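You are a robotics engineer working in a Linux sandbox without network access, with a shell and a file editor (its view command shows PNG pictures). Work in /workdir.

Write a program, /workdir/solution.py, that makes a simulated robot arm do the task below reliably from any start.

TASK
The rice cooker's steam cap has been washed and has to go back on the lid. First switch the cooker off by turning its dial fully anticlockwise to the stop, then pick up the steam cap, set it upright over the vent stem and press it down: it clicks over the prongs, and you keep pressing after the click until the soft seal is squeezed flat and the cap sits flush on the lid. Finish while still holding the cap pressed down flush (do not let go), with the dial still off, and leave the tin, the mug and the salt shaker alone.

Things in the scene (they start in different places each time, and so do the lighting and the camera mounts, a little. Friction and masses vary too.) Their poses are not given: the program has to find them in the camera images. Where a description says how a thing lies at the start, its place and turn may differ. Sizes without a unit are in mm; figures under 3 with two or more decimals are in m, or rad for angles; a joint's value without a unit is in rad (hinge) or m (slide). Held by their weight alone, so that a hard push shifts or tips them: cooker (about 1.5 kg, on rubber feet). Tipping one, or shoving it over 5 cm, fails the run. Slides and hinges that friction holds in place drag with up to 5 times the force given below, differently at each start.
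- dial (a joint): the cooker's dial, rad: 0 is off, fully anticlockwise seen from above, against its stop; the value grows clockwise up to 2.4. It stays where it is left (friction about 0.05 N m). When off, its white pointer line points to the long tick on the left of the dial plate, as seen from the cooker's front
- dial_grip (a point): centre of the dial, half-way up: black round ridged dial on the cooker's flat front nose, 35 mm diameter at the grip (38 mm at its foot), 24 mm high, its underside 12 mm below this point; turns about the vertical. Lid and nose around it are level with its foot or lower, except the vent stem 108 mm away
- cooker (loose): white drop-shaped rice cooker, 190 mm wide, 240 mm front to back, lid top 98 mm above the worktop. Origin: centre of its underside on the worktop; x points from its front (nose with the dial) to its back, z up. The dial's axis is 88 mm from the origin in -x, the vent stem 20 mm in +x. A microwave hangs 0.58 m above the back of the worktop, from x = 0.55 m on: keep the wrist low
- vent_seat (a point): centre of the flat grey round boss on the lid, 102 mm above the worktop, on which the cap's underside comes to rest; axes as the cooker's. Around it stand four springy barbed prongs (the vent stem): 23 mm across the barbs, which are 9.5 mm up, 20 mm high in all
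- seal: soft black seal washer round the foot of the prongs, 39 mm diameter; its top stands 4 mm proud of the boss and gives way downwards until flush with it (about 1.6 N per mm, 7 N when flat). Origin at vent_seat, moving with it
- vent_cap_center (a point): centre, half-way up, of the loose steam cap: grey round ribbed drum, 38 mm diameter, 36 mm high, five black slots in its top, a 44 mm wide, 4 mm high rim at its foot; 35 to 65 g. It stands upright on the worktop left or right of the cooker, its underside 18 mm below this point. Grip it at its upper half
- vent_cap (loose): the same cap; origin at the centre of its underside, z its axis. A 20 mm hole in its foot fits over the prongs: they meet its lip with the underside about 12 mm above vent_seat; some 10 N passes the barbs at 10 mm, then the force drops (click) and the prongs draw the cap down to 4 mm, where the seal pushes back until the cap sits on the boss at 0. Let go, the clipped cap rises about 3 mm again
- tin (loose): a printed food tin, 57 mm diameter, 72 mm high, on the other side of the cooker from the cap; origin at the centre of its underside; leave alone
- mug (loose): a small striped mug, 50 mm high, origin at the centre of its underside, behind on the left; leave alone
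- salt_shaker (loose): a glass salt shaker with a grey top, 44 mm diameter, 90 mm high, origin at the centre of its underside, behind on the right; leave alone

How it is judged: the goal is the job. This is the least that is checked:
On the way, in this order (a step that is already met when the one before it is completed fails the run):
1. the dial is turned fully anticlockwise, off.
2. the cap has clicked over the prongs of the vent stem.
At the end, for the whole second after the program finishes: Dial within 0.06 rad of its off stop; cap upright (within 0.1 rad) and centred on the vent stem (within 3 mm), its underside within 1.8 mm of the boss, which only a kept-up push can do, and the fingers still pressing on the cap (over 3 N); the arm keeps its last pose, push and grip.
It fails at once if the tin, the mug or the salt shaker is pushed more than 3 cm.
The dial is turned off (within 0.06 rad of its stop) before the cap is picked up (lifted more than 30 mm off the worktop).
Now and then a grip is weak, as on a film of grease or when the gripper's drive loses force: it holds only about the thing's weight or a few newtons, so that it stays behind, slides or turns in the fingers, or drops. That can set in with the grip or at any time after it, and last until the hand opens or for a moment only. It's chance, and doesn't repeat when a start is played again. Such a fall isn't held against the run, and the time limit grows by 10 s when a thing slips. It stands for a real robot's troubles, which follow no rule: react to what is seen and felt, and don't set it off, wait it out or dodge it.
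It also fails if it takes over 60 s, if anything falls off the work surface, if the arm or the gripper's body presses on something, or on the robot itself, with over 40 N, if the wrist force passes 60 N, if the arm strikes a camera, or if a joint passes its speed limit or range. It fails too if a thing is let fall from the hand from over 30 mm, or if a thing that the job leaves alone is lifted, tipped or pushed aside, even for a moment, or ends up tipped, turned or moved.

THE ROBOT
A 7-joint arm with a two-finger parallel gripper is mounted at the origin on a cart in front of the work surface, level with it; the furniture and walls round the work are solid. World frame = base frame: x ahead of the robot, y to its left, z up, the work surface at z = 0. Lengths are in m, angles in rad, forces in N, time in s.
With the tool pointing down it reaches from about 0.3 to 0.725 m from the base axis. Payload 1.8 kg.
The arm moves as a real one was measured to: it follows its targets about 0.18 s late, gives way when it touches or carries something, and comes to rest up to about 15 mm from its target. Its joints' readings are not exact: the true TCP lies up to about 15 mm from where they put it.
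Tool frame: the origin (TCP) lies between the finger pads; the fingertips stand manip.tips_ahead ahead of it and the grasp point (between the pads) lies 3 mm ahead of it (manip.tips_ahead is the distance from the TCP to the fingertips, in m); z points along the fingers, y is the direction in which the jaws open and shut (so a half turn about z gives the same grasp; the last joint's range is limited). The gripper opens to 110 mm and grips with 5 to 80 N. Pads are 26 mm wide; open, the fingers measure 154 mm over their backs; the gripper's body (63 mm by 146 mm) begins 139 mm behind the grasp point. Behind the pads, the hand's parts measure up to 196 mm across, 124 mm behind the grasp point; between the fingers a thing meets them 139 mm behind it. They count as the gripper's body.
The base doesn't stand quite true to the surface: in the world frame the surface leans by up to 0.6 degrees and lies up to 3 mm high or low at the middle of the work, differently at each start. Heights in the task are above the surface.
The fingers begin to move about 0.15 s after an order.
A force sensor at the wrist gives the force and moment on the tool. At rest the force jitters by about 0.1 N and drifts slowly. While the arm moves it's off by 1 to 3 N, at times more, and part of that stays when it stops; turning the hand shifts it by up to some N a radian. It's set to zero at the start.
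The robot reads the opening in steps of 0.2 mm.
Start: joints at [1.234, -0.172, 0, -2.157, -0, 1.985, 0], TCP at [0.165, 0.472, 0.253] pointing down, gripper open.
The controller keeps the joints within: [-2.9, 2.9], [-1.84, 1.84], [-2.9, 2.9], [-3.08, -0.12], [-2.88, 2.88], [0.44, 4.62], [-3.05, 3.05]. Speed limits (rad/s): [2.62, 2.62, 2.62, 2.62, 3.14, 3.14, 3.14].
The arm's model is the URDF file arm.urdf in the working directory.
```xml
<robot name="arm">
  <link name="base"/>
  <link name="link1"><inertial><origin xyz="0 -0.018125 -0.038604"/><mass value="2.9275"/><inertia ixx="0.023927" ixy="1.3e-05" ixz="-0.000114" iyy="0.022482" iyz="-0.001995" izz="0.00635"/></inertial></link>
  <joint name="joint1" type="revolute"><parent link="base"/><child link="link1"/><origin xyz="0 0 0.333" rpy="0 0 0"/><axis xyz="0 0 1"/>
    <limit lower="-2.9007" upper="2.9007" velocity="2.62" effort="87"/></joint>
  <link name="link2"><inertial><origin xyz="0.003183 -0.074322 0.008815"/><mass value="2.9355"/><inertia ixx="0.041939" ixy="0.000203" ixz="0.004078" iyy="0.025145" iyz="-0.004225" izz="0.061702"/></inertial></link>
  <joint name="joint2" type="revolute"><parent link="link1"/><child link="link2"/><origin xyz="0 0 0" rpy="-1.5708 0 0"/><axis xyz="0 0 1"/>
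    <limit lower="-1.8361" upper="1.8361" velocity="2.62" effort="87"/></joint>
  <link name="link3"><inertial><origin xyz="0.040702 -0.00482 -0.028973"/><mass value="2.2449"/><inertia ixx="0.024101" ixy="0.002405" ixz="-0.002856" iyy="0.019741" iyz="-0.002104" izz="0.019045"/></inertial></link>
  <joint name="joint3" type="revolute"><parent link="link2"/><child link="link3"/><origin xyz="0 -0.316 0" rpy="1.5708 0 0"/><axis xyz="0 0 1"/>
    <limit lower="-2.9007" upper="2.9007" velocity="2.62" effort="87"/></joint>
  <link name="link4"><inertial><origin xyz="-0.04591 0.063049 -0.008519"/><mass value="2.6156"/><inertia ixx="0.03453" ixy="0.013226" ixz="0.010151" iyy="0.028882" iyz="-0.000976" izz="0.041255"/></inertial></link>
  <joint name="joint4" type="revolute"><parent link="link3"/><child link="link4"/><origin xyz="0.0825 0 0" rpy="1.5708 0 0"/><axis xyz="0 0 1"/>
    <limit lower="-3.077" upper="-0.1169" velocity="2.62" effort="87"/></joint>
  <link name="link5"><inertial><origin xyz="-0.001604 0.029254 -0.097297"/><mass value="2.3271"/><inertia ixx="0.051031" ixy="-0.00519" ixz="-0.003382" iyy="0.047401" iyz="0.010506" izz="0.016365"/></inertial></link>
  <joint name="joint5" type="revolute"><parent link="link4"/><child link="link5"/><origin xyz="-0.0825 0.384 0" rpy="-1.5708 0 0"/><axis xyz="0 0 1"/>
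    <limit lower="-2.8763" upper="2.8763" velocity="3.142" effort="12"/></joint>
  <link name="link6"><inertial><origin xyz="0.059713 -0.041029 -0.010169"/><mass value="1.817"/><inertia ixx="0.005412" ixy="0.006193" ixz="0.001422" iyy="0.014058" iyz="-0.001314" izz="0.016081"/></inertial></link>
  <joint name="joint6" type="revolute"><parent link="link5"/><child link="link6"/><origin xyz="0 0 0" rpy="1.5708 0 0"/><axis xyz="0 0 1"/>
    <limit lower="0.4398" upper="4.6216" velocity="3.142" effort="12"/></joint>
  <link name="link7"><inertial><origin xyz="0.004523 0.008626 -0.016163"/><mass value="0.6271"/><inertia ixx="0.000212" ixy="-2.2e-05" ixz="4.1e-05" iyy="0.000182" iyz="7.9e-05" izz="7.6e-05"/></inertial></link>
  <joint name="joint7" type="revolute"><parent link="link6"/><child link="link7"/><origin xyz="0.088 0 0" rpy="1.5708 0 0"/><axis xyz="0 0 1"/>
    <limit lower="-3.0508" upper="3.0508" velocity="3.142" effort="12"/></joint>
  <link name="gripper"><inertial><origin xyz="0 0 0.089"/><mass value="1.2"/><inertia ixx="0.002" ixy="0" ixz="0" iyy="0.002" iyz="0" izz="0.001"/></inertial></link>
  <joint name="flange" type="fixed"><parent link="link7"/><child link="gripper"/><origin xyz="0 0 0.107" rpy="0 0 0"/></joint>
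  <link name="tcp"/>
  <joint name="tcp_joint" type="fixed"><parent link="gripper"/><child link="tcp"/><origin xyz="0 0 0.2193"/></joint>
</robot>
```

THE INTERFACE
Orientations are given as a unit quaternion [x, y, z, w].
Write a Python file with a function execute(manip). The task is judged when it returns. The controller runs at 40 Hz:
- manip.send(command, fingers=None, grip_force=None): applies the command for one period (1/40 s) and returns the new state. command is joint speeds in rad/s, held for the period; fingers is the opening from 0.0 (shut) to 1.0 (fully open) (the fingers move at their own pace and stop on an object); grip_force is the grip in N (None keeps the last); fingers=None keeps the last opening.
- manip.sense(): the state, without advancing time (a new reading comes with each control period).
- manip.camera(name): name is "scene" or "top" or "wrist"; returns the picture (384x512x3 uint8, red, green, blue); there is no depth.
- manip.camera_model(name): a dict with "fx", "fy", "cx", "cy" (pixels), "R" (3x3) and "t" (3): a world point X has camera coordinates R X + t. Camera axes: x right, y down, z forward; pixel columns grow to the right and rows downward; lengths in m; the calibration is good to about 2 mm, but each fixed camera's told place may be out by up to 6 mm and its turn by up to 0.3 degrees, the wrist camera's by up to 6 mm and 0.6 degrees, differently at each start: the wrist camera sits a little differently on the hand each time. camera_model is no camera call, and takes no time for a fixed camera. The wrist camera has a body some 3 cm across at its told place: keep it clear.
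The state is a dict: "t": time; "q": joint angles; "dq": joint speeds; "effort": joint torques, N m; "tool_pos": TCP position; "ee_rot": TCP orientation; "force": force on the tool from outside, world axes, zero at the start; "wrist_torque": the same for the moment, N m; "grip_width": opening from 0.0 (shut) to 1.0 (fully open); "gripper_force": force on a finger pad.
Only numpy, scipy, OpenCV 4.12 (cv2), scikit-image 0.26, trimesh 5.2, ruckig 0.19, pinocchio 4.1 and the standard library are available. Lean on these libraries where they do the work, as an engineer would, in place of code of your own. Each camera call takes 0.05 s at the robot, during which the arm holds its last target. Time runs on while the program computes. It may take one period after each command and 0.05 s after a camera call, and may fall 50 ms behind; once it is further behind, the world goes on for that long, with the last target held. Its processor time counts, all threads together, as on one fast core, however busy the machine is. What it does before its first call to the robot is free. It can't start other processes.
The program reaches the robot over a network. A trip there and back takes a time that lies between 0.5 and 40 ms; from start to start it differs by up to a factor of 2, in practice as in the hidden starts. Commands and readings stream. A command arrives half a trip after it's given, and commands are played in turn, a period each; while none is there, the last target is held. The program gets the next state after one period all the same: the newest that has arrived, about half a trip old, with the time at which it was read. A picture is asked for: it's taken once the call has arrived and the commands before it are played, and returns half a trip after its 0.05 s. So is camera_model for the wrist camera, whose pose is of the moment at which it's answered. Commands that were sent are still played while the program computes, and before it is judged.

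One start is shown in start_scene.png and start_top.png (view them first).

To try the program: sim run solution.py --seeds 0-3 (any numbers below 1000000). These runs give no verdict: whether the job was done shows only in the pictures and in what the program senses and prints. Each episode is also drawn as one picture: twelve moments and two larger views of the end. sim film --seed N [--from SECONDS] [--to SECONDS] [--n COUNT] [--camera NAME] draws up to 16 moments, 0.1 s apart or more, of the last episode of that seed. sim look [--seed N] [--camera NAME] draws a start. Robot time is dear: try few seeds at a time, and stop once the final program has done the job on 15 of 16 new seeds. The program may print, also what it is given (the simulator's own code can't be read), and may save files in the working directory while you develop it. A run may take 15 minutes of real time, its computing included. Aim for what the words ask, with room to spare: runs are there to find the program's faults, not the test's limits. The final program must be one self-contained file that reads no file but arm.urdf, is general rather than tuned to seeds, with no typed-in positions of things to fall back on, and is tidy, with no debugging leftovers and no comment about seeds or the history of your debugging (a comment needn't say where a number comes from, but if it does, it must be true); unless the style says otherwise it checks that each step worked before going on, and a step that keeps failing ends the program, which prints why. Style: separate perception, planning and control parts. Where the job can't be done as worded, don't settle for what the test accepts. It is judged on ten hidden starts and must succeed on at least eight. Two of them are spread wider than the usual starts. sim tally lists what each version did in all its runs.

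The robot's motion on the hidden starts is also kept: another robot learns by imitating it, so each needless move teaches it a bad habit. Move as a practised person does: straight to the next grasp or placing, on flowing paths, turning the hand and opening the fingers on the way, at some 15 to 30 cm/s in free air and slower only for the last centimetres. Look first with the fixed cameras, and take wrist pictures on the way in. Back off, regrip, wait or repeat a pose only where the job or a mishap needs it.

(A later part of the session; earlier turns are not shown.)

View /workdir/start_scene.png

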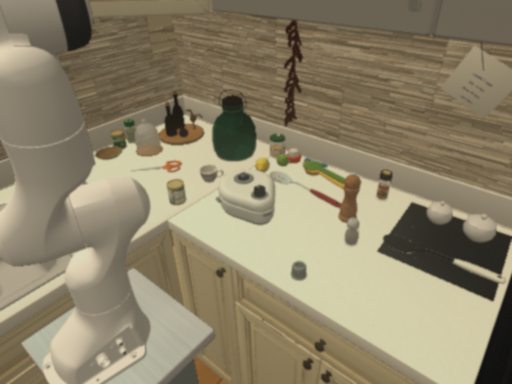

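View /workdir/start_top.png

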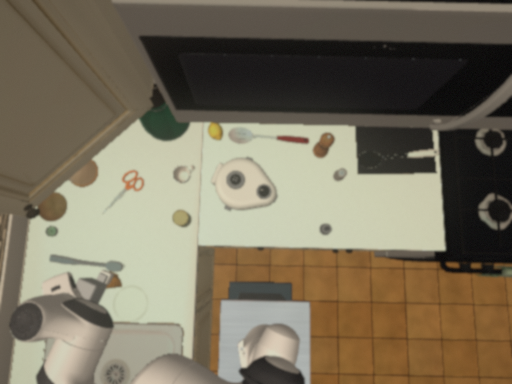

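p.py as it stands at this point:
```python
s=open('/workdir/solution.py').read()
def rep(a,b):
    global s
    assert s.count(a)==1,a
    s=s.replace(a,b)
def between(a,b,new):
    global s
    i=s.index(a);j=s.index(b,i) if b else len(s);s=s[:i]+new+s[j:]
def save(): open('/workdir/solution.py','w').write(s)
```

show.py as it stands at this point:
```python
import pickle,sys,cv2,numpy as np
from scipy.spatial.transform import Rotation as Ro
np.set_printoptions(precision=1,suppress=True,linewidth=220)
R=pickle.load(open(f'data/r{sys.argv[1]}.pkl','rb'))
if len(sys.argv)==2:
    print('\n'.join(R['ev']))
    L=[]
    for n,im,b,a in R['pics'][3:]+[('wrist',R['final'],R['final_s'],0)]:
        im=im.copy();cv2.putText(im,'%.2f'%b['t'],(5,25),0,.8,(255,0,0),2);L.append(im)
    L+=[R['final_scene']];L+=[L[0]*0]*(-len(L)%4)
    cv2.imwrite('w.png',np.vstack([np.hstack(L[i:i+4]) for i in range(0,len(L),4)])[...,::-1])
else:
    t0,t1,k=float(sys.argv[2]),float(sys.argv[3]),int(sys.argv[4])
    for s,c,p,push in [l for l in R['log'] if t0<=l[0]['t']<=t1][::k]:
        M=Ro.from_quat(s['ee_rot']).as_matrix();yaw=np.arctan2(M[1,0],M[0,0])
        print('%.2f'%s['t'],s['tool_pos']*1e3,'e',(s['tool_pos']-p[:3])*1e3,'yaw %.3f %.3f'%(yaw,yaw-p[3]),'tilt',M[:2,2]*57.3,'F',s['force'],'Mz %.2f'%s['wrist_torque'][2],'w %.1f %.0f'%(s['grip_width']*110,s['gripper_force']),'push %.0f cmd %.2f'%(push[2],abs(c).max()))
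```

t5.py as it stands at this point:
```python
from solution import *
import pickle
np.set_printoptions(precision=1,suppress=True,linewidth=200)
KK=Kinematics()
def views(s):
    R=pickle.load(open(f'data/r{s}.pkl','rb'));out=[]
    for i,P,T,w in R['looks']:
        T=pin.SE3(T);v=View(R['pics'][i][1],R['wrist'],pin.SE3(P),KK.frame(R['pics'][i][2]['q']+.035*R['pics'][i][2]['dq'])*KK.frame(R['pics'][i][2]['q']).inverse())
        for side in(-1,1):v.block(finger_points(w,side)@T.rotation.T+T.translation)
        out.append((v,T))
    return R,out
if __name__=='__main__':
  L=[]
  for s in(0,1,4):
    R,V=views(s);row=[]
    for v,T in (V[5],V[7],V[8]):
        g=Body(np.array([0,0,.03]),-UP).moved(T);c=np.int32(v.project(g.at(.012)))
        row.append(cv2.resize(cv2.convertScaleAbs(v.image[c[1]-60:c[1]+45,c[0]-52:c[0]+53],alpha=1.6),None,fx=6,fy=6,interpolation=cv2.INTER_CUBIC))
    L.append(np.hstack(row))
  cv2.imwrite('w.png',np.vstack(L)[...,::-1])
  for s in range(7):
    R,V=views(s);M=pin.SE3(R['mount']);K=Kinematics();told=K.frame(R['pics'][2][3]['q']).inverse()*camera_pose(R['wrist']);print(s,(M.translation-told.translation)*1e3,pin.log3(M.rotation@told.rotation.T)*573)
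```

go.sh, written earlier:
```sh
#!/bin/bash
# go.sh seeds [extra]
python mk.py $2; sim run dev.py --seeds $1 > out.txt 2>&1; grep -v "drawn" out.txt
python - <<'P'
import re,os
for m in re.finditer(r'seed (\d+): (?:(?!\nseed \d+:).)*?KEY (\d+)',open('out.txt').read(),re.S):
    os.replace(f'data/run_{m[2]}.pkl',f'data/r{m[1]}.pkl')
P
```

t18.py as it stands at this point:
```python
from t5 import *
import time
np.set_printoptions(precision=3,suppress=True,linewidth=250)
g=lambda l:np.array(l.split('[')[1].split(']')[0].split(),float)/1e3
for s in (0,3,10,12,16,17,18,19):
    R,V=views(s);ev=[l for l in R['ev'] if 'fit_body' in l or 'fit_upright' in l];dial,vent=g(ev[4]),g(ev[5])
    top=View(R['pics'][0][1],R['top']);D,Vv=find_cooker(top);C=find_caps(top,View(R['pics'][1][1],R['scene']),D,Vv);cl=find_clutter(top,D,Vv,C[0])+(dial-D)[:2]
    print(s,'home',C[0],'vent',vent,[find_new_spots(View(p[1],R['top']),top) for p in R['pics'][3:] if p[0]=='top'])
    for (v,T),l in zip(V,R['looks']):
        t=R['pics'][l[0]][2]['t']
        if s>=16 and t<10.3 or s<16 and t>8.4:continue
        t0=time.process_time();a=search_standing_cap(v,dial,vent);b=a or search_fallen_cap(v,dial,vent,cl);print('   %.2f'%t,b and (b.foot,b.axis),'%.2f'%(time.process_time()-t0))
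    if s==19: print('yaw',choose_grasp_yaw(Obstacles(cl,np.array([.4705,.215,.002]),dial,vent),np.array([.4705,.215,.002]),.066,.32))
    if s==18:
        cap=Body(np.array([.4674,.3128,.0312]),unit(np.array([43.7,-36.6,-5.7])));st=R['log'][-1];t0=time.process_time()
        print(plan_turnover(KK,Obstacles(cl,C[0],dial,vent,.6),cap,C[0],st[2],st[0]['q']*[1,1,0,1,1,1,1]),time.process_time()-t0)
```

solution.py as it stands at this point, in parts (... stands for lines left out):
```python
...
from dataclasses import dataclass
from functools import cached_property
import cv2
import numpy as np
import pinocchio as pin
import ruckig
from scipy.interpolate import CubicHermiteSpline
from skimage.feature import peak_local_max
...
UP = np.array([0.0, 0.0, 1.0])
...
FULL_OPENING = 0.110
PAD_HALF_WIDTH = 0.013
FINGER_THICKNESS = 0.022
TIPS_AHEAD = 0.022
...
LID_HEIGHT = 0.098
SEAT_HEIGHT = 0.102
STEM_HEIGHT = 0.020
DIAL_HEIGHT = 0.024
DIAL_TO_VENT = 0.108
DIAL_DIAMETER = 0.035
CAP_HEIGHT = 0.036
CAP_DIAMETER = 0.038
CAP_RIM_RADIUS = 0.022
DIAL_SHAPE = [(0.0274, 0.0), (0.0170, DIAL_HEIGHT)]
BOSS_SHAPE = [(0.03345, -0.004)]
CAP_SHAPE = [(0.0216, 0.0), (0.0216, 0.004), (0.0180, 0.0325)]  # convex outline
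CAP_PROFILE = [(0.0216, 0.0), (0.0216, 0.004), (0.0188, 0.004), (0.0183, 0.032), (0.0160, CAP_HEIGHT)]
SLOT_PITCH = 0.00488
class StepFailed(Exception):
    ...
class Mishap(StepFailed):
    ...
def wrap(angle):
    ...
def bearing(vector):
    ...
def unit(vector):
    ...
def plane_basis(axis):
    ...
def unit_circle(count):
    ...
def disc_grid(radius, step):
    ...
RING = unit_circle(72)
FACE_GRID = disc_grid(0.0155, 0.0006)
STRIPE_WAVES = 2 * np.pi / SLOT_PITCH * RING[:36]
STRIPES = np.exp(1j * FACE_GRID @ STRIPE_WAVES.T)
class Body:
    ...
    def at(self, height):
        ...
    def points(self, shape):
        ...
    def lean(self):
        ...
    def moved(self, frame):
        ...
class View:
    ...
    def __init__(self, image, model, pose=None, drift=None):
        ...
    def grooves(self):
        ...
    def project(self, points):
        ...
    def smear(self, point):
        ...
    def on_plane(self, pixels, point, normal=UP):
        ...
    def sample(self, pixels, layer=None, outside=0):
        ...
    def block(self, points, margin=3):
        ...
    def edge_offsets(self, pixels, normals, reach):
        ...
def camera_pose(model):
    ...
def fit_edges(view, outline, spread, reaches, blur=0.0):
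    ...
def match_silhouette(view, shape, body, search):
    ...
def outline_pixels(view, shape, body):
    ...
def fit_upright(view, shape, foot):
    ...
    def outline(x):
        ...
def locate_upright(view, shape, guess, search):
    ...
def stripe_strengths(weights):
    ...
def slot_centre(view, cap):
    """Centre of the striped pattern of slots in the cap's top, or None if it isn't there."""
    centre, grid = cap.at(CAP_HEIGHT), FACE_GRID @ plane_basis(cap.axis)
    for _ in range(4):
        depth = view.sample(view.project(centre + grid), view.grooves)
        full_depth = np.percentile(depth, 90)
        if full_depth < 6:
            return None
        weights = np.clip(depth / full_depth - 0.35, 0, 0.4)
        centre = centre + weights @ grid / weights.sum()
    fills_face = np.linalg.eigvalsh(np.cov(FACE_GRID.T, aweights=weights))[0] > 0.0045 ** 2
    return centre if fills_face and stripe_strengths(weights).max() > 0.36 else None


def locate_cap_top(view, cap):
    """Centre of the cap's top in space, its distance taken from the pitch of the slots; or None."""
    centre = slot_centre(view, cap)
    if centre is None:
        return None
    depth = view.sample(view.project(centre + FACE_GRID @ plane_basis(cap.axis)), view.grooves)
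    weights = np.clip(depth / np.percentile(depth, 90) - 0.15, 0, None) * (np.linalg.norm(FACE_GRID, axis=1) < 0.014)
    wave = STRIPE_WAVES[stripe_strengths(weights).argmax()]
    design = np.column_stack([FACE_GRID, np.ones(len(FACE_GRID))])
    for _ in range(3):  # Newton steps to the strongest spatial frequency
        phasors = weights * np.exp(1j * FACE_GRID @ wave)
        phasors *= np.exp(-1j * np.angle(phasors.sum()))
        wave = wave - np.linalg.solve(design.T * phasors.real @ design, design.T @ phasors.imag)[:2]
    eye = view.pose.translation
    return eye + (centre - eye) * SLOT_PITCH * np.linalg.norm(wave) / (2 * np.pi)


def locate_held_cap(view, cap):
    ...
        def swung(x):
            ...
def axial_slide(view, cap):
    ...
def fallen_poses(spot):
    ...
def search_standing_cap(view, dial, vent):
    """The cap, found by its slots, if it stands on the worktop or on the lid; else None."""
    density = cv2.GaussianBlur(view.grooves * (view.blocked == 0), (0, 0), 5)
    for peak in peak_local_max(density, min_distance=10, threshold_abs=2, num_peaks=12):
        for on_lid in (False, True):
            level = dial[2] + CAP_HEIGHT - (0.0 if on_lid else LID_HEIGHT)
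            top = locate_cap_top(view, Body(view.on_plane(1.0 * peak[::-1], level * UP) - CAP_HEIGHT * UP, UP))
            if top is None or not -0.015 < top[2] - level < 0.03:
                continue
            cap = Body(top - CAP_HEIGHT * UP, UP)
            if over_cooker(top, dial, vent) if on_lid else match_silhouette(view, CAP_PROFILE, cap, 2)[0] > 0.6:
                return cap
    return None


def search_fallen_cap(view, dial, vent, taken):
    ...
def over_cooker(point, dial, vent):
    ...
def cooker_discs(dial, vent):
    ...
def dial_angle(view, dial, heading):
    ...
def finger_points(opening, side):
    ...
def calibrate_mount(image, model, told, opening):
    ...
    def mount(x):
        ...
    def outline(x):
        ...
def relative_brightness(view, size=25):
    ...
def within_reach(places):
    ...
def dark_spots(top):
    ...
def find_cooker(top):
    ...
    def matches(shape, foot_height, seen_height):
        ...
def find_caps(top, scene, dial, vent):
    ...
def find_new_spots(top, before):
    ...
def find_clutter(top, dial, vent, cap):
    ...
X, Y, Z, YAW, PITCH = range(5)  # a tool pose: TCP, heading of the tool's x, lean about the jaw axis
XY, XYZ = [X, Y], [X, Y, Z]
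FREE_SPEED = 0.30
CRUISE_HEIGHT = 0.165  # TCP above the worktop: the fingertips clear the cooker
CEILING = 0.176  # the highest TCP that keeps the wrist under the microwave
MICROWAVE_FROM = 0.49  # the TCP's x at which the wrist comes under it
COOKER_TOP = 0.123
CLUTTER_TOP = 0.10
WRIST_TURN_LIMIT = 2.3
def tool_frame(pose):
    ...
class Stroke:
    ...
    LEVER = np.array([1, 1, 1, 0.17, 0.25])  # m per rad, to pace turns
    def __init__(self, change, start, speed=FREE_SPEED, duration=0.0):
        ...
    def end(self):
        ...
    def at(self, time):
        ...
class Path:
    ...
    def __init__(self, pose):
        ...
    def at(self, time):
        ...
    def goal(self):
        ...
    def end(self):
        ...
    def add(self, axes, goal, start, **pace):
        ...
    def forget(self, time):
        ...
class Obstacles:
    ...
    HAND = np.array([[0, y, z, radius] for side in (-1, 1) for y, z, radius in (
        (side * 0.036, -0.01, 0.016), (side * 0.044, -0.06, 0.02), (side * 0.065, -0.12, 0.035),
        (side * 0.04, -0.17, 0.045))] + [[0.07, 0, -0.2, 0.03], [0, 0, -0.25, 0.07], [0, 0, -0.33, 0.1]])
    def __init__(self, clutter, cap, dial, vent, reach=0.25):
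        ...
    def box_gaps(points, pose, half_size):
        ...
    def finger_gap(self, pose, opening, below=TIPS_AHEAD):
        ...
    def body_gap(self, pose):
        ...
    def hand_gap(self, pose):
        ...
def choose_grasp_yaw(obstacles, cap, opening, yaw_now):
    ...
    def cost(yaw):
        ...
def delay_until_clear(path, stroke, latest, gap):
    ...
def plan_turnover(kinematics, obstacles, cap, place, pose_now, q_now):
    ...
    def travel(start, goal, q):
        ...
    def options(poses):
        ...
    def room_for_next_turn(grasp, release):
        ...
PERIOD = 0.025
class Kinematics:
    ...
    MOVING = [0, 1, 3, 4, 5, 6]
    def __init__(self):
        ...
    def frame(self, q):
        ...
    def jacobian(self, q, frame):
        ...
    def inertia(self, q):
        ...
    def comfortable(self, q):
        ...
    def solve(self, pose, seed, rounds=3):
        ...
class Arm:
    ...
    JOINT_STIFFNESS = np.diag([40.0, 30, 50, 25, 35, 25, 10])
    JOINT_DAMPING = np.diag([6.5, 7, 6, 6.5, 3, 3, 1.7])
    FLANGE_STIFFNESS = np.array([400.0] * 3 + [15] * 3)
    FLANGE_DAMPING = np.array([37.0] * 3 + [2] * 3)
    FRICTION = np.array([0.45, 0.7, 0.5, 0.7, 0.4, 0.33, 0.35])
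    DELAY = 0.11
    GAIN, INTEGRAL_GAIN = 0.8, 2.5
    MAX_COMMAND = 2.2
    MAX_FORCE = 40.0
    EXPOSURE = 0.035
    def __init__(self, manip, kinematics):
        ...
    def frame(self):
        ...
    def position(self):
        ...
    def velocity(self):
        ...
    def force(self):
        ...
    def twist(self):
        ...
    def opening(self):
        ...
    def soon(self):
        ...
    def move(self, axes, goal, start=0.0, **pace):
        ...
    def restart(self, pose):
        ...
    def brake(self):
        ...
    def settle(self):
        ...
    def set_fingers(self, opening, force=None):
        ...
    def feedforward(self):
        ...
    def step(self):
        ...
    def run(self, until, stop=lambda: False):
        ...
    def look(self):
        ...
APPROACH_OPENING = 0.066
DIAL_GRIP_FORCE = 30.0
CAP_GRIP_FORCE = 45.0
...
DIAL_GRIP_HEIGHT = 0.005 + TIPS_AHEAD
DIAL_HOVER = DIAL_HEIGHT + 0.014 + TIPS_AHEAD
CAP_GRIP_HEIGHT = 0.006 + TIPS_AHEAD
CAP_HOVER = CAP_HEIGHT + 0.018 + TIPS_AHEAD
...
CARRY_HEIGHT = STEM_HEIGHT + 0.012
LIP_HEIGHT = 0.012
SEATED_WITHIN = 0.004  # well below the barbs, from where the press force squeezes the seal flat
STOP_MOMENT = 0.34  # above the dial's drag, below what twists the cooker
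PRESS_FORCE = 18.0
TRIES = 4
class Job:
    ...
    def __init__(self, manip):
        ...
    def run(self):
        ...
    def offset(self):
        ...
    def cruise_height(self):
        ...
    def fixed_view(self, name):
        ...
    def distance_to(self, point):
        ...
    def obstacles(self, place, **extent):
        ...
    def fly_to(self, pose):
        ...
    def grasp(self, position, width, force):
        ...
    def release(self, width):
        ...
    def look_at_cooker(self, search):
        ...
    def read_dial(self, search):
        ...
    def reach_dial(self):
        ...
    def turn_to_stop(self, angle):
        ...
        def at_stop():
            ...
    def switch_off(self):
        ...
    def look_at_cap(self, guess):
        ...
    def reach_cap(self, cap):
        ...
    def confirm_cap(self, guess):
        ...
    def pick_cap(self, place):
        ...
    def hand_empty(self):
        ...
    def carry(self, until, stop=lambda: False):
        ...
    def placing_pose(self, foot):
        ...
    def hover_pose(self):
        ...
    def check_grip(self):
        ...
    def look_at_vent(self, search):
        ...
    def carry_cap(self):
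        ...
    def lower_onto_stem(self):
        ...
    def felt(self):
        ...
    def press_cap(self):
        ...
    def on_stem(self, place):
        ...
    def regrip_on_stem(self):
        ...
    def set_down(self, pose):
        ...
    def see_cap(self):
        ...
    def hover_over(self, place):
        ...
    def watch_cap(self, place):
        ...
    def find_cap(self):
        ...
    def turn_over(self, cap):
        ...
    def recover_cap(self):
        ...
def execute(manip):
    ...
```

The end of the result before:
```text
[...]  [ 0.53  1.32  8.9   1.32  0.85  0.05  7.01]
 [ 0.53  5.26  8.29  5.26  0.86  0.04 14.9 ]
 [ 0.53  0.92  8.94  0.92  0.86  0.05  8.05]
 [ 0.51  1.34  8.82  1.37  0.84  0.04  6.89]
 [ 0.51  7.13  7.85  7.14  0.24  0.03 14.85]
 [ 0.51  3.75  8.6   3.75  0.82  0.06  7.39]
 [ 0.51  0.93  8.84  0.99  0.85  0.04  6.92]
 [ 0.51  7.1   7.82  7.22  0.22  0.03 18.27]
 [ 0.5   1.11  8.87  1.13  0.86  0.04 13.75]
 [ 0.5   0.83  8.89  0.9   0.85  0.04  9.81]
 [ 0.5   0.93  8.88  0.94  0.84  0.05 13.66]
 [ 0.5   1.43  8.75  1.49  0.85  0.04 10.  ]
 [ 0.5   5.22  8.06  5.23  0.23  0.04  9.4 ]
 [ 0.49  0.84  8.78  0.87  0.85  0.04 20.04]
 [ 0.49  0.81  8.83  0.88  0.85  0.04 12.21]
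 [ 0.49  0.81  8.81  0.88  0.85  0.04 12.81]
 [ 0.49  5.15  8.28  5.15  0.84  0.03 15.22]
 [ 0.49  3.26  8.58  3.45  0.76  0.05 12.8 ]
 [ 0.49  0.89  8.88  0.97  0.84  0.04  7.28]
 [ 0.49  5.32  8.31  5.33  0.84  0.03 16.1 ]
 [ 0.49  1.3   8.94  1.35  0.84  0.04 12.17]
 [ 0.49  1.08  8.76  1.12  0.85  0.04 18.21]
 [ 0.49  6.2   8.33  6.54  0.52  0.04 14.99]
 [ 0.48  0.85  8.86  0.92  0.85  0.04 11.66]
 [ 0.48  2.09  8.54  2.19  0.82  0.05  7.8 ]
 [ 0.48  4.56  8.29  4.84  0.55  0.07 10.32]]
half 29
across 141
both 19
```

```bash
cd /workdir; python - <<'E'
from p import *
between('    fills_face = ','def locate_cap_top','''    strengths = stripe_strengths(weights)
    at_double_pitch = abs(np.sum(weights * np.exp(0.5j * FACE_GRID @ STRIPE_WAVES[strengths.argmax()]))) / weights.sum()
    return centre if strengths.max() > 0.36 and at_double_pitch < 0.3 else None  # a lone line matches any pitch


''')
rep('''            if top is None or not -0.015 < top[2] - level < 0.03:
''','''            if top is None or not -0.015 < top[2] - level < 0.03 or view.sample(view.project(top[None]), view.blocked):
''')
save()
E
sed -i 's/for s in (0,3,10,12,16,17,18,19)/for s in (0,3,12,14,16,17,19,20,21)/; s/if s==19.*//; s/t<10.3/t<9.3/; s/or s<16 and t>8.4/or s<16 and t>8.4 or t>20/' t18.py;  OMP_NUM_THREADS=1 python t18.py | sed 's/array//g' | cut -c1-90;  OMP_NUM_THREADS=1 python t16.py | cut -c70-170
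```

```text
0 home [ 0.584 -0.169  0.   ] vent [0.53  0.037 0.106] []
   2.21 None 0.10
   2.74 (([ 0.592, -0.174,  0.009]), ([0., 0., 1.])) 0.02
   5.40 (([ 0.592, -0.172,  0.009]), ([0., 0., 1.])) 0.02
   6.75 (([ 0.587, -0.179,  0.006]), ([0., 0., 1.])) 0.02
   7.12 (([ 0.586, -0.178,  0.006]), ([0., 0., 1.])) 0.02
3 home [ 0.471 -0.287  0.   ] vent [ 0.519 -0.042  0.1  ] []
   2.52 None 0.09
   3.06 (([ 0.481, -0.295,  0.006]), ([0., 0., 1.])) 0.02
   6.12 None 0.08
   7.42 (([ 0.475, -0.296,  0.002]), ([0., 0., 1.])) 0.02
   7.81 (([ 0.473, -0.294,  0.002]), ([0., 0., 1.])) 0.02
12 home [ 0.525 -0.195  0.   ] vent [0.481 0.096 0.104] []
   1.98 None 0.11
   2.51 (([ 0.54 , -0.206,  0.011]), ([0., 0., 1.])) 0.02
   5.36 None 0.08
   6.88 (([ 0.528, -0.207,  0.014]), ([0., 0., 1.])) 0.02
   8.01 (([ 0.529, -0.213,  0.009]), ([0., 0., 1.])) 0.02
14 home [0.384 0.405 0.   ] vent [0.606 0.07  0.105] []
   2.36 None 0.08
   2.95 None 0.09
   5.74 None 0.08
   8.13 (([0.393, 0.397, 0.001]), ([0., 0., 1.])) 0.02
16 home [ 0.482 -0.32   0.   ] vent [ 0.506 -0.083  0.107] []
   10.64 (([ 0.491, -0.324,  0.01 ]), ([0., 0., 1.])) 0.02
   11.38 (([ 0.49 , -0.325,  0.01 ]), ([0., 0., 1.])) 0.02
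   12.85 (([ 0.492, -0.325,  0.022]), ([0., 0., 1.])) 0.02
   14.41 (([ 0.492, -0.325,  0.01 ]), ([0., 0., 1.])) 0.02
   15.15 (([ 0.491, -0.327,  0.01 ]), ([0., 0., 1.])) 0.02
   16.62 (([ 0.492, -0.327,  0.023]), ([0., 0., 1.])) 0.02
   18.18 (([ 0.492, -0.327,  0.01 ]), ([0., 0., 1.])) 0.02
   18.93 (([ 0.492, -0.328,  0.01 ]), ([0., 0., 1.])) 0.02
17 home [0.469 0.307 0.   ] vent [ 0.527 -0.028  0.105] [([[0.416, 0.1  , 0.   ]])]
   9.56 (([0.482, 0.305, 0.02 ]), ([0., 0., 1.])) 0.02
   11.12 None 0.09
   11.29 None 0.09
   14.55 (([0.477, 0.049, 0.103]), ([0., 0., 1.])) 0.02
   15.16 (([0.479, 0.049, 0.101]), ([0., 0., 1.])) 0.02
   17.68 (([0.445, 0.089, 0.028]), ([-0.862,  0.498, -0.1  ])) 0.17
19 home [0.438 0.436 0.   ] vent [0.487 0.091 0.105] []
   10.88 (([0.443, 0.433, 0.005]), ([0., 0., 1.])) 0.02
   11.63 (([0.444, 0.432, 0.006]), ([0., 0., 1.])) 0.02
   13.11 (([0.444, 0.432, 0.02 ]), ([0., 0., 1.])) 0.02
   14.73 (([0.445, 0.43 , 0.005]), ([0., 0., 1.])) 0.02
   15.48 (([0.447, 0.43 , 0.006]), ([0., 0., 1.])) 0.02
   16.96 (([0.446, 0.43 , 0.02 ]), ([0., 0., 1.])) 0.02
   18.58 (([0.447, 0.43 , 0.005]), ([0., 0., 1.])) 0.02
20 home [0.401 0.376 0.   ] vent [0.505 0.071 0.104] []
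   9.40 (([0.411, 0.385, 0.016]), ([0., 0., 1.])) 0.02
   10.99 (([0.412, 0.386, 0.002]), ([0., 0., 1.])) 0.02
   11.73 (([0.413, 0.385, 0.002]), ([0., 0., 1.])) 0.02
   11.93 (([0.413, 0.385, 0.002]), ([0., 0., 1.])) 0.02
   11.99 (([0.413, 0.385, 0.002]), ([0., 0., 1.])) 0.02
   12.23 (([0.413, 0.385, 0.002]), ([0., 0., 1.])) 0.02
   12.45 (([0.413, 0.385, 0.002]), ([0., 0., 1.])) 0.02
   13.92 (([0.414, 0.385, 0.017]), ([0., 0., 1.])) 0.02
   15.48 (([0.423, 0.376, 0.002]), ([0., 0., 1.])) 0.02
   17.18 (([0.427, 0.373, 0.004]), ([0., 0., 1.])) 0.02
   18.00 (([0.426, 0.373, 0.003]), ([0., 0., 1.])) 0.03
   18.23 (([0.426, 0.372, 0.004]), ([0., 0., 1.])) 0.03
   18.84 (([0.425, 0.373, 0.003]), ([0., 0., 1.])) 0.02
   19.16 (([0.424, 0.374, 0.002]), ([0., 0., 1.])) 0.02
   19.23 (([0.424, 0.374, 0.002]), ([0., 0., 1.])) 0.02
   19.54 (([0.424, 0.374, 0.002]), ([0., 0., 1.])) 0.03
   19.76 (([0.424, 0.374, 0.002]), ([0., 0., 1.])) 0.03
21 home [0.5   0.327 0.   ] vent [ 0.566 -0.031  0.105] []
   10.01 (([0.504, 0.321, 0.02 ]), ([0., 0., 1.])) 0.02
   11.57 (([0.504, 0.321, 0.005]), ([0., 0., 1.])) 0.02
   12.31 (([0.505, 0.32 , 0.006]), ([0., 0., 1.])) 0.02
   13.75 (([0.506, 0.321, 0.021]), ([0., 0., 1.])) 0.02
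   16.22 (([0.453, 0.175, 0.044]), ([-0., -0., -1.])) 0.16
   17.62 (([0.456, 0.185, 0.044]), ([-0., -0., -1.])) 0.15
   18.37 (([0.456, 0.185, 0.044]), ([-0., -0., -1.])) 0.14
  0.2 24.9] [-0.6 -0.4] [ 0.2  0.1 -0.2] 0.025 [ 2 -3  2]1.00 seat-held [ 0.9 -0.4  0.1]
1.7  0.4 24.6] [ 0.6 -1.2] [-0.   0.2 -0.1] 0.024 [2 1 2]1.00 seat-held [ 0.8 -0.   1.1]
  0.1 26.2] [-0.7 -0.1] [ 0.2 -0.  -0.1] 0.033 [ 1 -1  0]1.00 seat-held [ 3.1  0.8 29.9]
4.   0.3 25.4] [ 0.  -0.8] [ 0.3  0.1 -0.9] 0.023 [ 2 -1  2]1.00 seat-held [0.4 1.3 0.6]
  0.1 24.6] [ 0.6 -0.6] [0.  0.1 0.1] 0.024 [ 2 -2  2]1.00 seat-held [ 0.2  0.7 -0.1]
1.5  0.1 29. ] [-1.6  0.1] [-0.1 -0.6 -0.2] 0.025 [7 2 4]1.00 seat-held [ 0.6  1.  -0.3]
  0.2 27.6] [-0.7 -0.1] [ 0.  -0.  -0.1] 0.024 [8 1 6]1.00 seat-held [ 1.2  0.1 -1.2]
  0.1 26. ] [-0.2 -0.5] [ 0.   0.1 -0.1] 0.031 [ 2 -2  2]1.00 seat-held [ 1.1 -0.1 -0. ]
0.9  0.4 28.1] [-0.9 -0.7] [-0.  -0.   0.1] 0.022 [9 0 5]1.00 seat-held [ 0.6  0.2 -0.1]
  0.4 30.7] [-1.3 -0.9] [ 0.2 -0.1 -0.1] 0.022 [0 0 0]0.00 seat-held [ 0.8  1.1 -1. ]
9  0.3 29.5] [ 0.5 -0.8] [-0.1  0.   0.1] 0.022 [ 2 -1  2]1.00 seat-held [ 1.4  0.8 -0.5]
-1.8  0.1 31.8] [-2.8  0.5] [ 1.1 -0.1 -2.5] 0.026 [10 -3  7]1.00 seat-held [-0.7  0.3  2. ]
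8  0.4 28.3] [ 0.7 -1.2] [ 0.1  0.1 -0.1] 0.031 [ 2 -4  0]1.00 seat-held [ 1.   0.9 -0.4]
2  0.1 30.4] [ 0.1 -0.5] [ 0.3  0.1 -0.3] 0.024 [ 1 -3  1]1.00 seat-held [ 0.6  0.4 -2.8]
9 -0.4 30.3] [-0. -0.] [2.2 0.8 0.8] 0.022 [8 2 3]1.00 seat-held [ 0.3  0.9 -0.6]
]0.00 held [-1.8  0.1 31.8] [-1.4 -0.1] [ 0.3 -0.   3.6] 0.023 [0 0 0]0.00 seat-held [  83.7 -388.
```

```bash
cd /workdir; python - <<'E'
from p import *
rep('''            if over_cooker(top, dial, vent) if on_lid else match_silhouette(view, CAP_PROFILE, cap, 2)[0] > 0.6:
                return cap
''','''            if on_lid and not over_cooker(top, dial, vent):
                continue
            by_boss = on_lid and np.linalg.norm((top - vent)[:2]) < 0.06  # whose grey merges with the cap's
            if by_boss or match_silhouette(view, CAP_PROFILE, cap, 2)[0] > 0.7:
                return cap
''')
save()
E
sed -i 's/for s in (0,3,12,14,16,17,19,20,21)/for s in (12,17)/' t18.py; OMP_NUM_THREADS=1 python t18.py | sed 's/array//g' | cut -c1-90
```

```text
12 home [ 0.525 -0.195  0.   ] vent [0.481 0.096 0.104] []
   1.98 None 0.10
   2.51 (([ 0.54 , -0.206,  0.011]), ([0., 0., 1.])) 0.02
   5.36 None 0.09
   6.88 None 0.08
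   8.01 (([ 0.529, -0.213,  0.009]), ([0., 0., 1.])) 0.02
17 home [0.469 0.307 0.   ] vent [ 0.527 -0.028  0.105] [([[0.416, 0.1  , 0.   ]])]
   9.56 (([0.482, 0.305, 0.02 ]), ([0., 0., 1.])) 0.02
   11.12 None 0.10
   11.29 None 0.09
   14.55 (([0.443, 0.08 , 0.028]), ([-0.762,  0.64 , -0.1  ])) 0.16
   15.16 (([0.443, 0.079, 0.028]), ([-0.762,  0.64 , -0.1  ])) 0.17
   17.68 (([0.445, 0.089, 0.028]), ([-0.862,  0.498, -0.1  ])) 0.17
```

```bash
cd /workdir; ./go.sh 16,18,19,20,21 x_drop.py; for s in 16 18 19 20 21; do echo == $s; python show.py $s | awk '/check_grip/{f=1} f' | grep -E "see_cap|plan_|RAISED|grasp|spots|press"|cut -c1-140; cp w.png w$s.png; done
```

```text
seed 16: ran (26.76 s)
  peaks (forces smoothed over 0.04 s; joint_speed as a share of its limit): {'wrist_N': 18.2, 'joint_speed': 0.56}
  printed:
    DROP at 0.45 [ 499.9 -188.1  164.8]
    Recovering: the cap has slipped out of the fingers.
    Recovering: the cap is slipping in the fingers.
    Done: dial off, cap seated and held down with 18 N.
    DONE
    KEY 45254 t 25.2 force [-1.6  1.2 18.2]
seed 18: ran (25.6 s)
  peaks (forces smoothed over 0.04 s; joint_speed as a share of its limit): {'wrist_N': 17.97, 'joint_speed': 0.56}
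  printed:
    DROP at 0.45 [513.1 200.3 166.5]
    Recovering: the cap is no longer upright between the fingers.
    Done: dial off, cap seated and held down with 19 N.
    DONE
    KEY 62014 t 24.1 force [-1.   1.1 17.7]
seed 19: ran (19.81 s)
  peaks (forces smoothed over 0.04 s; joint_speed as a share of its limit): {'wrist_N': 18.83, 'joint_speed': 0.48}
  printed:
    DROP at 0.6 [460.7 293.4 163.5]
    Recovering: the cap is no longer upright between the fingers.
    Done: dial off, cap seated and held down with 19 N.
    DONE
    KEY 53393 t 18.3 force [-2.   2.4 18.5]
seed 20: ran (46.31 s, 1.1 s of it while the program computed)
  peaks (forces smoothed over 0.04 s; joint_speed as a share of its limit): {'wrist_N': 6.89, 'joint_speed': 0.67}
  printed:
    DROP at 0.6 [451.3 253.5 162. ]
    Recovering: the cap is no longer upright between the fingers.
    STOPPED the cap will not stand upright
    KEY 30197 t 44.9 force [-0.4 -0.1  0.2]
seed 21: ran (41.09 s, 0.68 s of it while the program computed)
  peaks (forces smoothed over 0.04 s; joint_speed as a share of its limit): {'wrist_N': 4.28, 'joint_speed': 0.6}
  printed:
    DROP at 0.75 [522.5 228.9 164.6]
    Recovering: the cap has slipped out of the fingers.
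    STOPPED the cap will not stand upright
    KEY 21388 t 39.7 force [ 0.  -0.6  0.5]
5 run
== 16
8.38-10.14 carry_cap RAISED Mishap('the cap has slipped out of the fingers')
11.44-11.44 see_cap [ 505.3 -132.7  105.5] ax [ 0.   0.  57.3]
11.44-11.44 choose_grasp_yaw 1.243
12.85-13.91 grasp True
14.31-14.31 check_grip RAISED Mishap('the cap is slipping in the fingers')
13.91-14.31 carry_cap RAISED Mishap('the cap is slipping in the fingers')
19.45-19.45 see_cap [ 485.6 -329.1   11.1] ax [ 0.   0.  57.3]
19.45-19.45 choose_grasp_yaw 0.910
20.28-21.35 grasp True
24.02-25.25 press_cap None
== 18
10.08-10.08 look_at_vent RAISED Mishap('the cap is no longer upright between the fingers')
10.08-10.08 lower_onto_stem RAISED Mishap('the cap is no longer upright between the fingers')
11.47-11.47 see_cap None
14.04-14.04 find_new_spots [[631.9 352.4   0. ]]
17.36-17.36 see_cap [645.2 347.8  12.3] ax [ 0.   0.  57.3]
17.36-17.36 choose_grasp_yaw -0.806
18.84-19.93 grasp True
22.87-24.09 press_cap None
== 19
10.43-10.43 look_at_vent RAISED Mishap('the cap is no longer upright between the fingers')
8.82-10.43 carry_cap RAISED Mishap('the cap is no longer upright between the fingers')
11.81-11.81 see_cap [469.2 213.    2.1] ax [ 0.   0.  57.3]
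11.81-11.81 choose_grasp_yaw 1.626
13.41-14.48 grasp True
17.06-18.28 press_cap None
== 20
10.54-10.54 look_at_vent RAISED Mishap('the cap is no longer upright between the fingers')
9.00-10.54 carry_cap RAISED Mishap('the cap is no longer upright between the fingers')
13.53-13.53 see_cap None
16.80-16.80 find_new_spots [[423.3 187.8   0. ]]
19.37-19.37 see_cap [433.3 189.6  42.9] ax [ -0.   -0.  -57.3]
19.37-19.37 plan_turnover [ 433.3  189.6   40.9 1570.8  850. ] [ 410.5  384.6   31.9 1570.8 -720.8]
21.77-22.87 grasp True
29.97-29.97 see_cap [417.9 383.1  30.7] ax [ 9.9 56.1 -5.7]
30.81-30.81 see_cap [419.  382.2  30.7] ax [ 9.9 56.1 -5.7]
30.81-30.81 plan_turnover [ 424.2  411.6   36.7 1396.3    0. ] [ 410.5  384.6   31.9 1919.9    0. ]
32.48-33.60 grasp False
35.54-35.54 see_cap [421.9 381.6  30.7] ax [ 9.9 56.1 -5.7]
36.38-36.38 see_cap [421.1 381.4  30.7] ax [ 9.9 56.1 -5.7]
36.38-36.38 plan_turnover [ 426.3  410.8   36.7 1396.3    0. ] [ 410.5  384.6   31.9 1919.9    0. ]
38.01-39.12 grasp False
41.07-41.07 see_cap [423.3 381.   30.7] ax [ 9.9 56.1 -5.7]
41.88-41.88 see_cap [423.1 379.9  30.7] ax [ 9.9 56.1 -5.7]
41.88-41.88 plan_turnover [ 428.3  409.3   36.7 1396.3    0. ] [ 410.5  384.6   31.9 1919.9    0. ]
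43.50-44.62 grasp False
10.54-44.87 recover_cap RAISED StepFailed('the cap will not stand upright')
== 21
9.61-11.10 carry_cap RAISED Mishap('the cap has slipped out of the fingers')
12.43-12.43 see_cap [505.4 133.9  32.2] ax [-43.7  36.6  -5.7]
13.69-13.69 see_cap [509.1 140.1  32.2] ax [-43.7  36.6  -5.7]
14.38-14.38 see_cap [509.4 140.1  32.2] ax [-43.7  36.6  -5.7]
14.38-14.38 plan_turnover [ 486.5  159.3   38.2 -698.1 -850. ] [  502.6   320.5    36.2 -1745.3   820.5]
16.94-18.33 grasp False
20.88-20.88 see_cap [509.9 138.8  32.2] ax [-43.7  36.6  -5.7]
21.76-21.76 see_cap [509.7 138.3  32.2] ax [-43.7  36.6  -5.7]
21.76-21.76 plan_turnover [ 486.8  157.5   38.2 -698.1 -850. ] [  502.6   320.5    36.2 -1745.3   820.5]
23.99-25.36 grasp False
27.91-27.91 see_cap [509.2 135.6  32.2] ax [-43.7  36.6  -5.7]
28.78-28.78 see_cap [508.4 135.8  32.2] ax [-43.7  36.6  -5.7]
28.78-28.78 plan_turnover [ 485.5  154.9   38.2 -698.1 -850. ] [  502.6   320.5    36.2 -1745.3   820.5]
31.01-32.38 grasp False
34.92-34.92 see_cap [508.  134.2  32.2] ax [-43.7  36.6  -5.7]
35.79-35.79 see_cap [507.4 132.8  32.2] ax [-43.7  36.6  -5.7]
35.79-35.79 plan_turnover [ 484.5  152.    38.2 -698.1 -850. ] [  502.6   320.5    36.2 -1745.3   820.5]
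38.02-39.42 grasp False
11.10-39.67 recover_cap RAISED StepFailed('the cap will not stand upright')
```

```bash
cd /workdir; python show.py 20 33 34.2 3; python show.py 21 17.3 18.8 3; python show.py 16 | grep -E "pick_cap|confirm|check_grip"; python - <<'E'
from t5 import *
L=[]
for s,ts in((20,(30.81,32.48,35.54)),(21,(14.38,16.94,20.88)),(16,(11.44,12.85,14.31))):
    R=pickle.load(open(f'data/r{s}.pkl','rb'));L.append(np.hstack([cv2.resize(min(R['pics'],key=lambda p:abs(p[2]['t']-t))[1][110:290,140:380],None,fx=2.5,fy=2.5) for t in ts]))
cv2.imwrite('w.png',np.vstack(L)[...,::-1])
E
```

View /workdir/w.png

```text
33.00 [424.  416.1  74. ] e [ 0.   0.7 -0.7] yaw 1.396 -0.000 tilt [-0. -0.] F [ 0.1  0.  -0.4] Mz 0.00 w 65.9 0 push 0 cmd 0.23
33.08 [424.2 416.3  65. ] e [ 0.2  0.9 -0.7] yaw 1.396 -0.000 tilt [0. 0.] F [-0.4  0.8  0.1] Mz 0.00 w 65.9 0 push 0 cmd 0.18
33.15 [424.2 416.3  56.2] e [ 0.2  0.9 -0.5] yaw 1.396 -0.000 tilt [0. 0.] F [-0.8  0.6  0.1] Mz 0.01 w 65.9 0 push 0 cmd 0.07
33.23 [424.1 416.1  48.2] e [0.1 0.7 0.2] yaw 1.396 -0.000 tilt [0. 0.] F [-0.2 -0.1 -0.6] Mz -0.00 w 65.9 0 push 0 cmd 0.05
33.30 [424.  416.1  42.4] e [0.  0.7 1.1] yaw 1.396 -0.000 tilt [0. 0.] F [-0.1  0.1 -0.8] Mz -0.00 w 65.9 0 push 0 cmd 0.10
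33.38 [424.  416.1  39.5] e [0.  0.7 1.8] yaw 1.396 -0.000 tilt [ 0. -0.] F [ 0.1 -0.2 -0.3] Mz 0.00 w 65.9 0 push 0 cmd 0.09
33.45 [423.9 416.   38.7] e [-0.1  0.6  1.9] yaw 1.396 -0.000 tilt [-0. -0.] F [-0.2 -0.1 -0.1] Mz -0.01 w 65.9 0 push 0 cmd 0.02
33.52 [423.9 416.   38.6] e [-0.1  0.6  1.9] yaw 1.396 -0.000 tilt [-0. -0.] F [-0.1  0.   0. ] Mz -0.00 w 54.5 0 push 0 cmd 0.01
33.60 [423.9 415.9  38.6] e [-0.1  0.5  1.9] yaw 1.396 0.000 tilt [-0. -0.] F [-0.3 -0.  -0. ] Mz -0.01 w 31.1 45 push 0 cmd 0.01
33.67 [423.9 415.9  38.6] e [-0.1  0.5  1.9] yaw 1.397 0.000 tilt [-0. -0.] F [ 0.1 -0.1  0.5] Mz -0.01 w 30.8 45 push 0 cmd 0.01
33.75 [423.9 415.9  38.6] e [-0.1  0.5  1.9] yaw 1.397 0.000 tilt [-0. -0.] F [ 0.1 -0.2  0.5] Mz -0.01 w 30.8 45 push 0 cmd 0.01
33.83 [423.9 415.9  38.6] e [-0.1  0.5  1.8] yaw 1.397 0.000 tilt [-0. -0.] F [ 0.  -0.2  0.3] Mz -0.01 w 42.4 0 push 0 cmd 0.01
33.97 [423.6 415.5  38. ] e [-0.4  0.1  1.3] yaw 1.397 0.000 tilt [-0.1 -0.1] F [-0.1 -0.2 -0. ] Mz -0.01 w 64.6 0 push 0 cmd 0.06
34.04 [423.4 415.4  37.7] e [-0.6 -0.   1. ] yaw 1.397 0.000 tilt [-0.1 -0.1] F [-0.1 -0.4 -0. ] Mz 0.00 w 65.7 0 push 0 cmd 0.28
34.12 [423.4 415.4  37.8] e [-0.6 -0.   0.8] yaw 1.397 0.000 tilt [-0.1 -0.1] F [ 0.  -0.1 -0.2] Mz -0.01 w 65.9 0 push 0 cmd 0.30
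34.19 [423.7 415.7  38.5] e [-0.3  0.2 -0. ] yaw 1.397 0.000 tilt [-0.  -0.1] F [ 0.1 -0.2 -1. ] Mz -0.00 w 65.9 0 push 0 cmd 0.49
17.31 [485.7 162.2  91.3] e [-0.9  0.2 -1.9] yaw -0.692 0.006 tilt [ 33.  -27.6] F [ 0.4 -0.7  0.1] Mz -0.04 w 65.9 0 push 0 cmd 0.08
17.38 [486.6 164.8  92.7] e [-0.2 -0.5 -0.5] yaw -0.692 0.006 tilt [ 33.2 -27.5] F [-0.1 -0.7  0.1] Mz -0.00 w 65.9 0 push 0 cmd 0.51
17.46 [487.3 166.7  93.8] e [ 0.4 -1.3  0.7] yaw -0.692 0.006 tilt [ 33.4 -27.4] F [ 0.3 -0.2  0.6] Mz 0.03 w 65.9 0 push 0 cmd 0.51
17.53 [487.1 167.1  93. ] e [ 0.1 -1.7  0.9] yaw -0.696 0.002 tilt [ 33.3 -27.4] F [ 0.3 -0.6  1.6] Mz 0.02 w 65.9 0 push 0 cmd 0.40
17.61 [486.1 166.3  88.7] e [-0.9 -2.6  0. ] yaw -0.701 -0.003 tilt [ 33.1 -27.6] F [ 0.2 -0.9  1.4] Mz -0.02 w 65.9 0 push 0 cmd 0.28
17.68 [484.9 166.   80.9] e [-2.1 -2.9 -0.9] yaw -0.704 -0.006 tilt [ 32.8 -27.8] F [ 0.1 -1.   0.8] Mz -0.07 w 65.9 0 push 0 cmd 0.30
17.76 [484.8 166.7  72. ] e [-2.2 -2.2 -1.3] yaw -0.703 -0.004 tilt [ 32.7 -27.8] F [ 0.3 -1.1  0.8] Mz -0.03 w 65.9 0 push 0 cmd 0.32
17.83 [485.4 167.9  63.1] e [-1.6 -1.  -1.2] yaw -0.699 -0.001 tilt [ 32.8 -27.8] F [-0.4 -0.6  0.5] Mz 0.01 w 65.9 0 push 0 cmd 0.17
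17.91 [485.9 168.9  54.4] e [-1.1 -0.  -0.8] yaw -0.697 0.001 tilt [ 33.  -27.7] F [ 0.  -0.8 -0.2] Mz -0.00 w 65.9 0 push 0 cmd 0.10
17.98 [486.  169.3  47. ] e [-1.   0.4 -0.1] yaw -0.696 0.002 tilt [ 33.1 -27.7] F [ 0.7 -0.7 -0.5] Mz -0.02 w 65.9 0 push 0 cmd 0.06
18.06 [485.8 169.2  42.3] e [-1.2  0.3  1.1] yaw -0.696 0.003 tilt [ 33.1 -27.7] F [ 0.4 -0.4 -0.3] Mz -0.02 w 65.9 0 push 0 cmd 0.05
18.13 [485.6 168.9  40.5] e [-1.4 -0.   1.8] yaw -0.695 0.003 tilt [ 33.1 -27.7] F [-0.1 -1.  -0.1] Mz -0.06 w 65.9 0 push 0 cmd 0.16
18.21 [485.5 168.8  40.2] e [-1.5 -0.1  2.1] yaw -0.694 0.004 tilt [ 33.1 -27.7] F [ 0.1 -0.5  0.8] Mz -0.03 w 64.5 0 push 0 cmd 0.02
18.28 [485.5 168.8  40.2] e [-1.5 -0.1  2.1] yaw -0.694 0.004 tilt [ 33.1 -27.7] F [ 0.6 -0.5  0.8] Mz 0.21 w 43.3 1 push 0 cmd 0.01
18.36 [485.5 168.7  40.2] e [-1.5 -0.2  2. ] yaw -0.694 0.004 tilt [ 33.1 -27.7] F [ 0.1 -0.7  0.7] Mz -0.04 w 31.3 45 push 0 cmd 0.01
18.43 [485.5 168.8  40.2] e [-1.5 -0.2  2. ] yaw -0.694 0.004 tilt [ 33.1 -27.7] F [ 0.1 -0.8  0.6] Mz -0.01 w 31.3 45 push 0 cmd 0.01
18.51 [485.5 168.7  40.2] e [-1.5 -0.2  2. ] yaw -0.694 0.004 tilt [ 33.1 -27.7] F [-0.  -0.7  0.7] Mz -0.01 w 33.0 15 push 0 cmd 0.01
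18.58 [485.5 168.7  40.2] e [-1.5 -0.2  2. ] yaw -0.694 0.004 tilt [ 33.1 -27.7] F [ 0.  -0.8  0.4] Mz -0.01 w 53.4 0 push 0 cmd 0.01
18.66 [485.5 168.7  40.2] e [-1.5 -0.2  2. ] yaw -0.694 0.004 tilt [ 33.1 -27.7] F [ 0.2 -0.6  0.5] Mz -0.01 w 63.4 0 push 0 cmd 0.27
18.73 [485.5 168.7  40.2] e [-1.5 -0.2  2. ] yaw -0.694 0.004 tilt [ 33.1 -27.7] F [ 0.1 -0.8  0.6] Mz -0.00 w 65.4 0 push 0 cmd 0.43
7.32-7.32 confirm_cap [ 489.1 -324.8   10.1]
5.80-8.38 pick_cap None held [ 0.2  0.  29.2] ax [ -0.   -0.  -57.3]
8.78-8.78 check_grip None held [ 1.4  0.4 29.8] ax [ -0.2  -1.  -57.3]
12.85-12.85 confirm_cap [ 503.7 -134.2  106. ]
11.44-13.91 pick_cap None held [-0.5  0.  28.6] ax [ -0.   -0.2 -57.3]
14.31-14.31 check_grip RAISED Mishap('the cap is slipping in the fingers')
20.28-20.28 confirm_cap [ 488.4 -327.1   10.3]
19.45-21.35 pick_cap None held [ 0.5  0.  30. ] ax [ -0.   -0.1 -57.3]
21.75-21.75 check_grip None held [ 1.8  0.2 31.2] ax [  1.   -0.9 -57.3]
```

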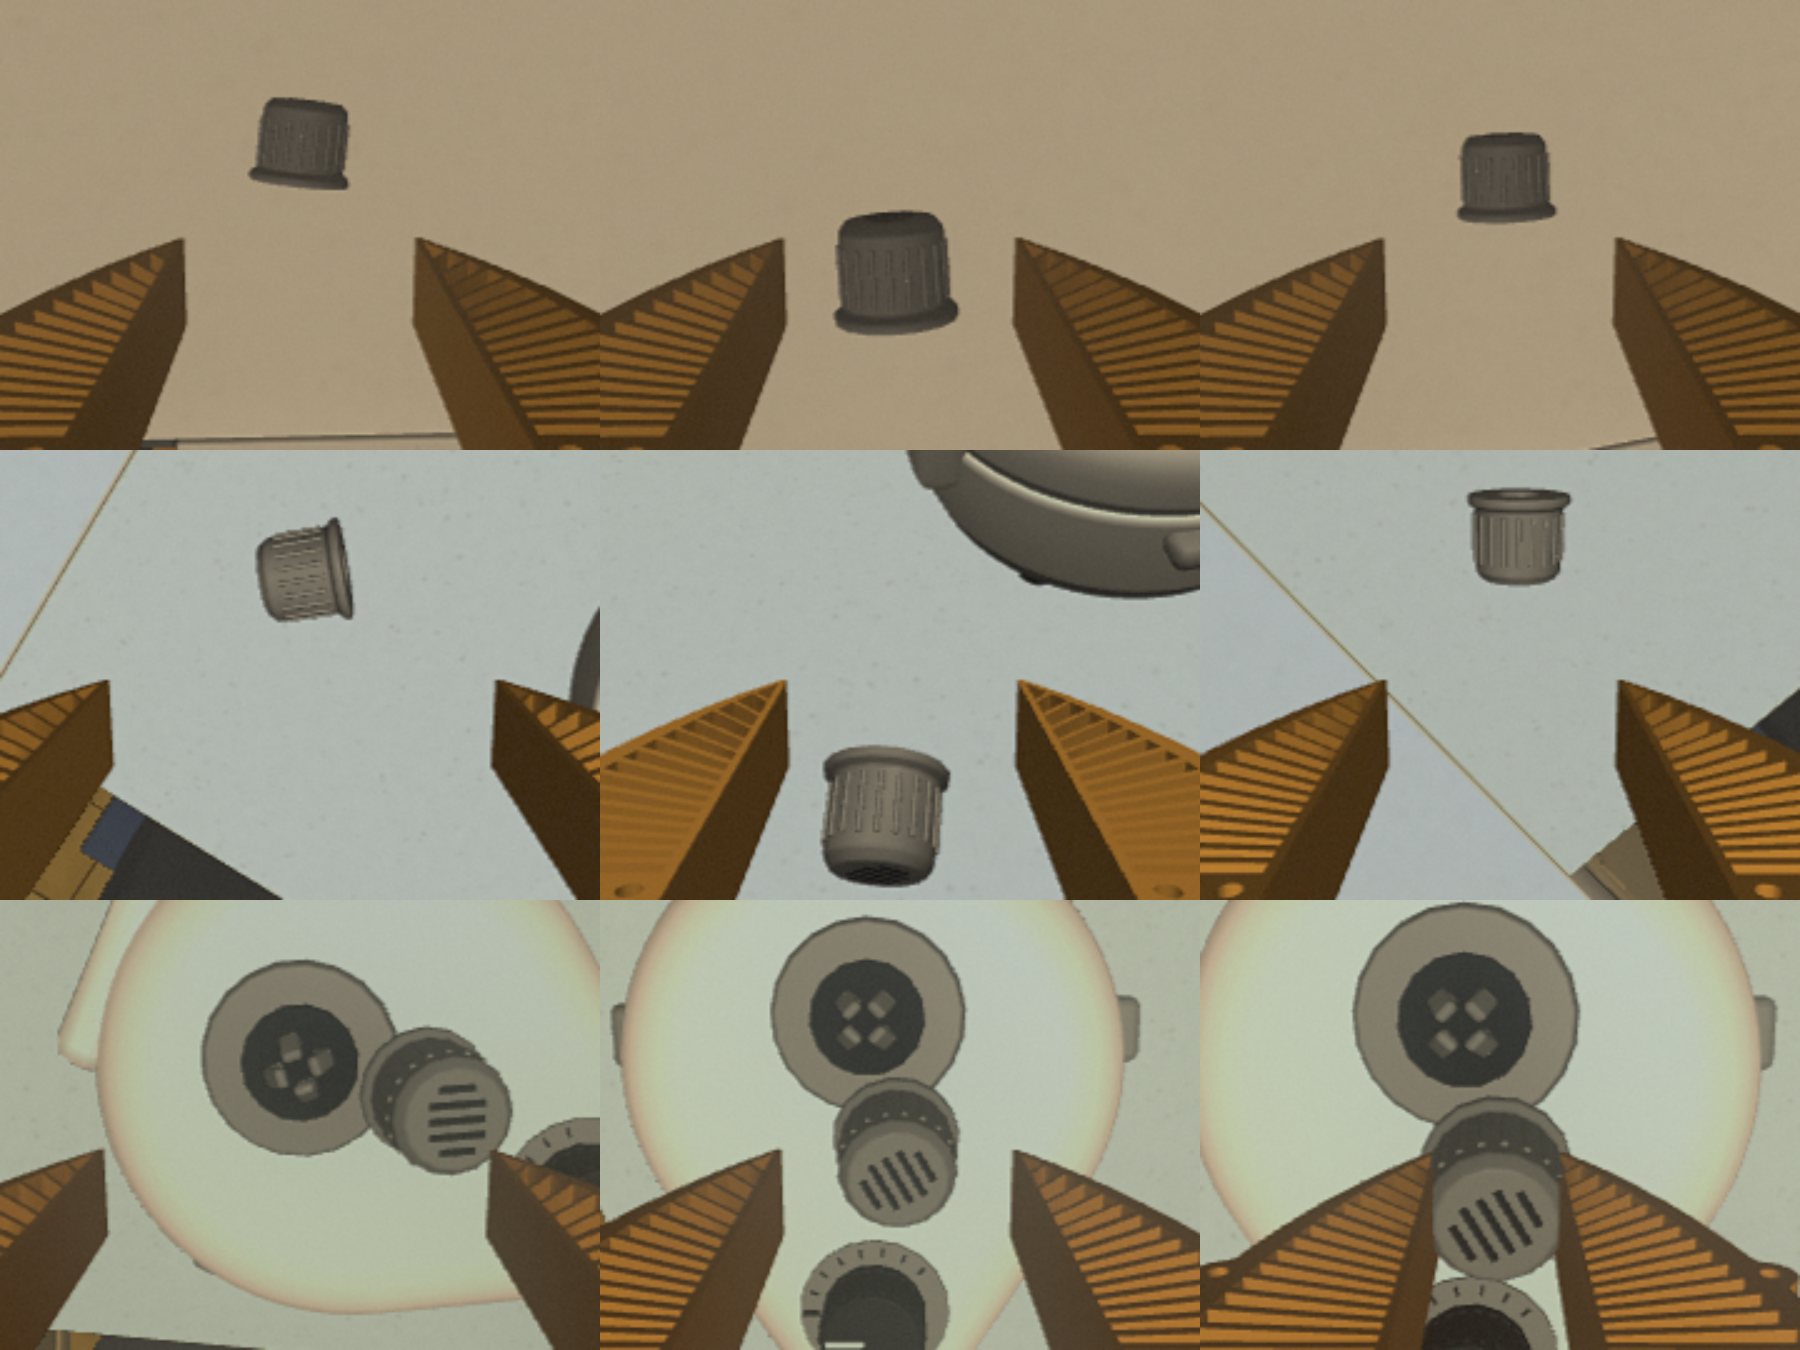

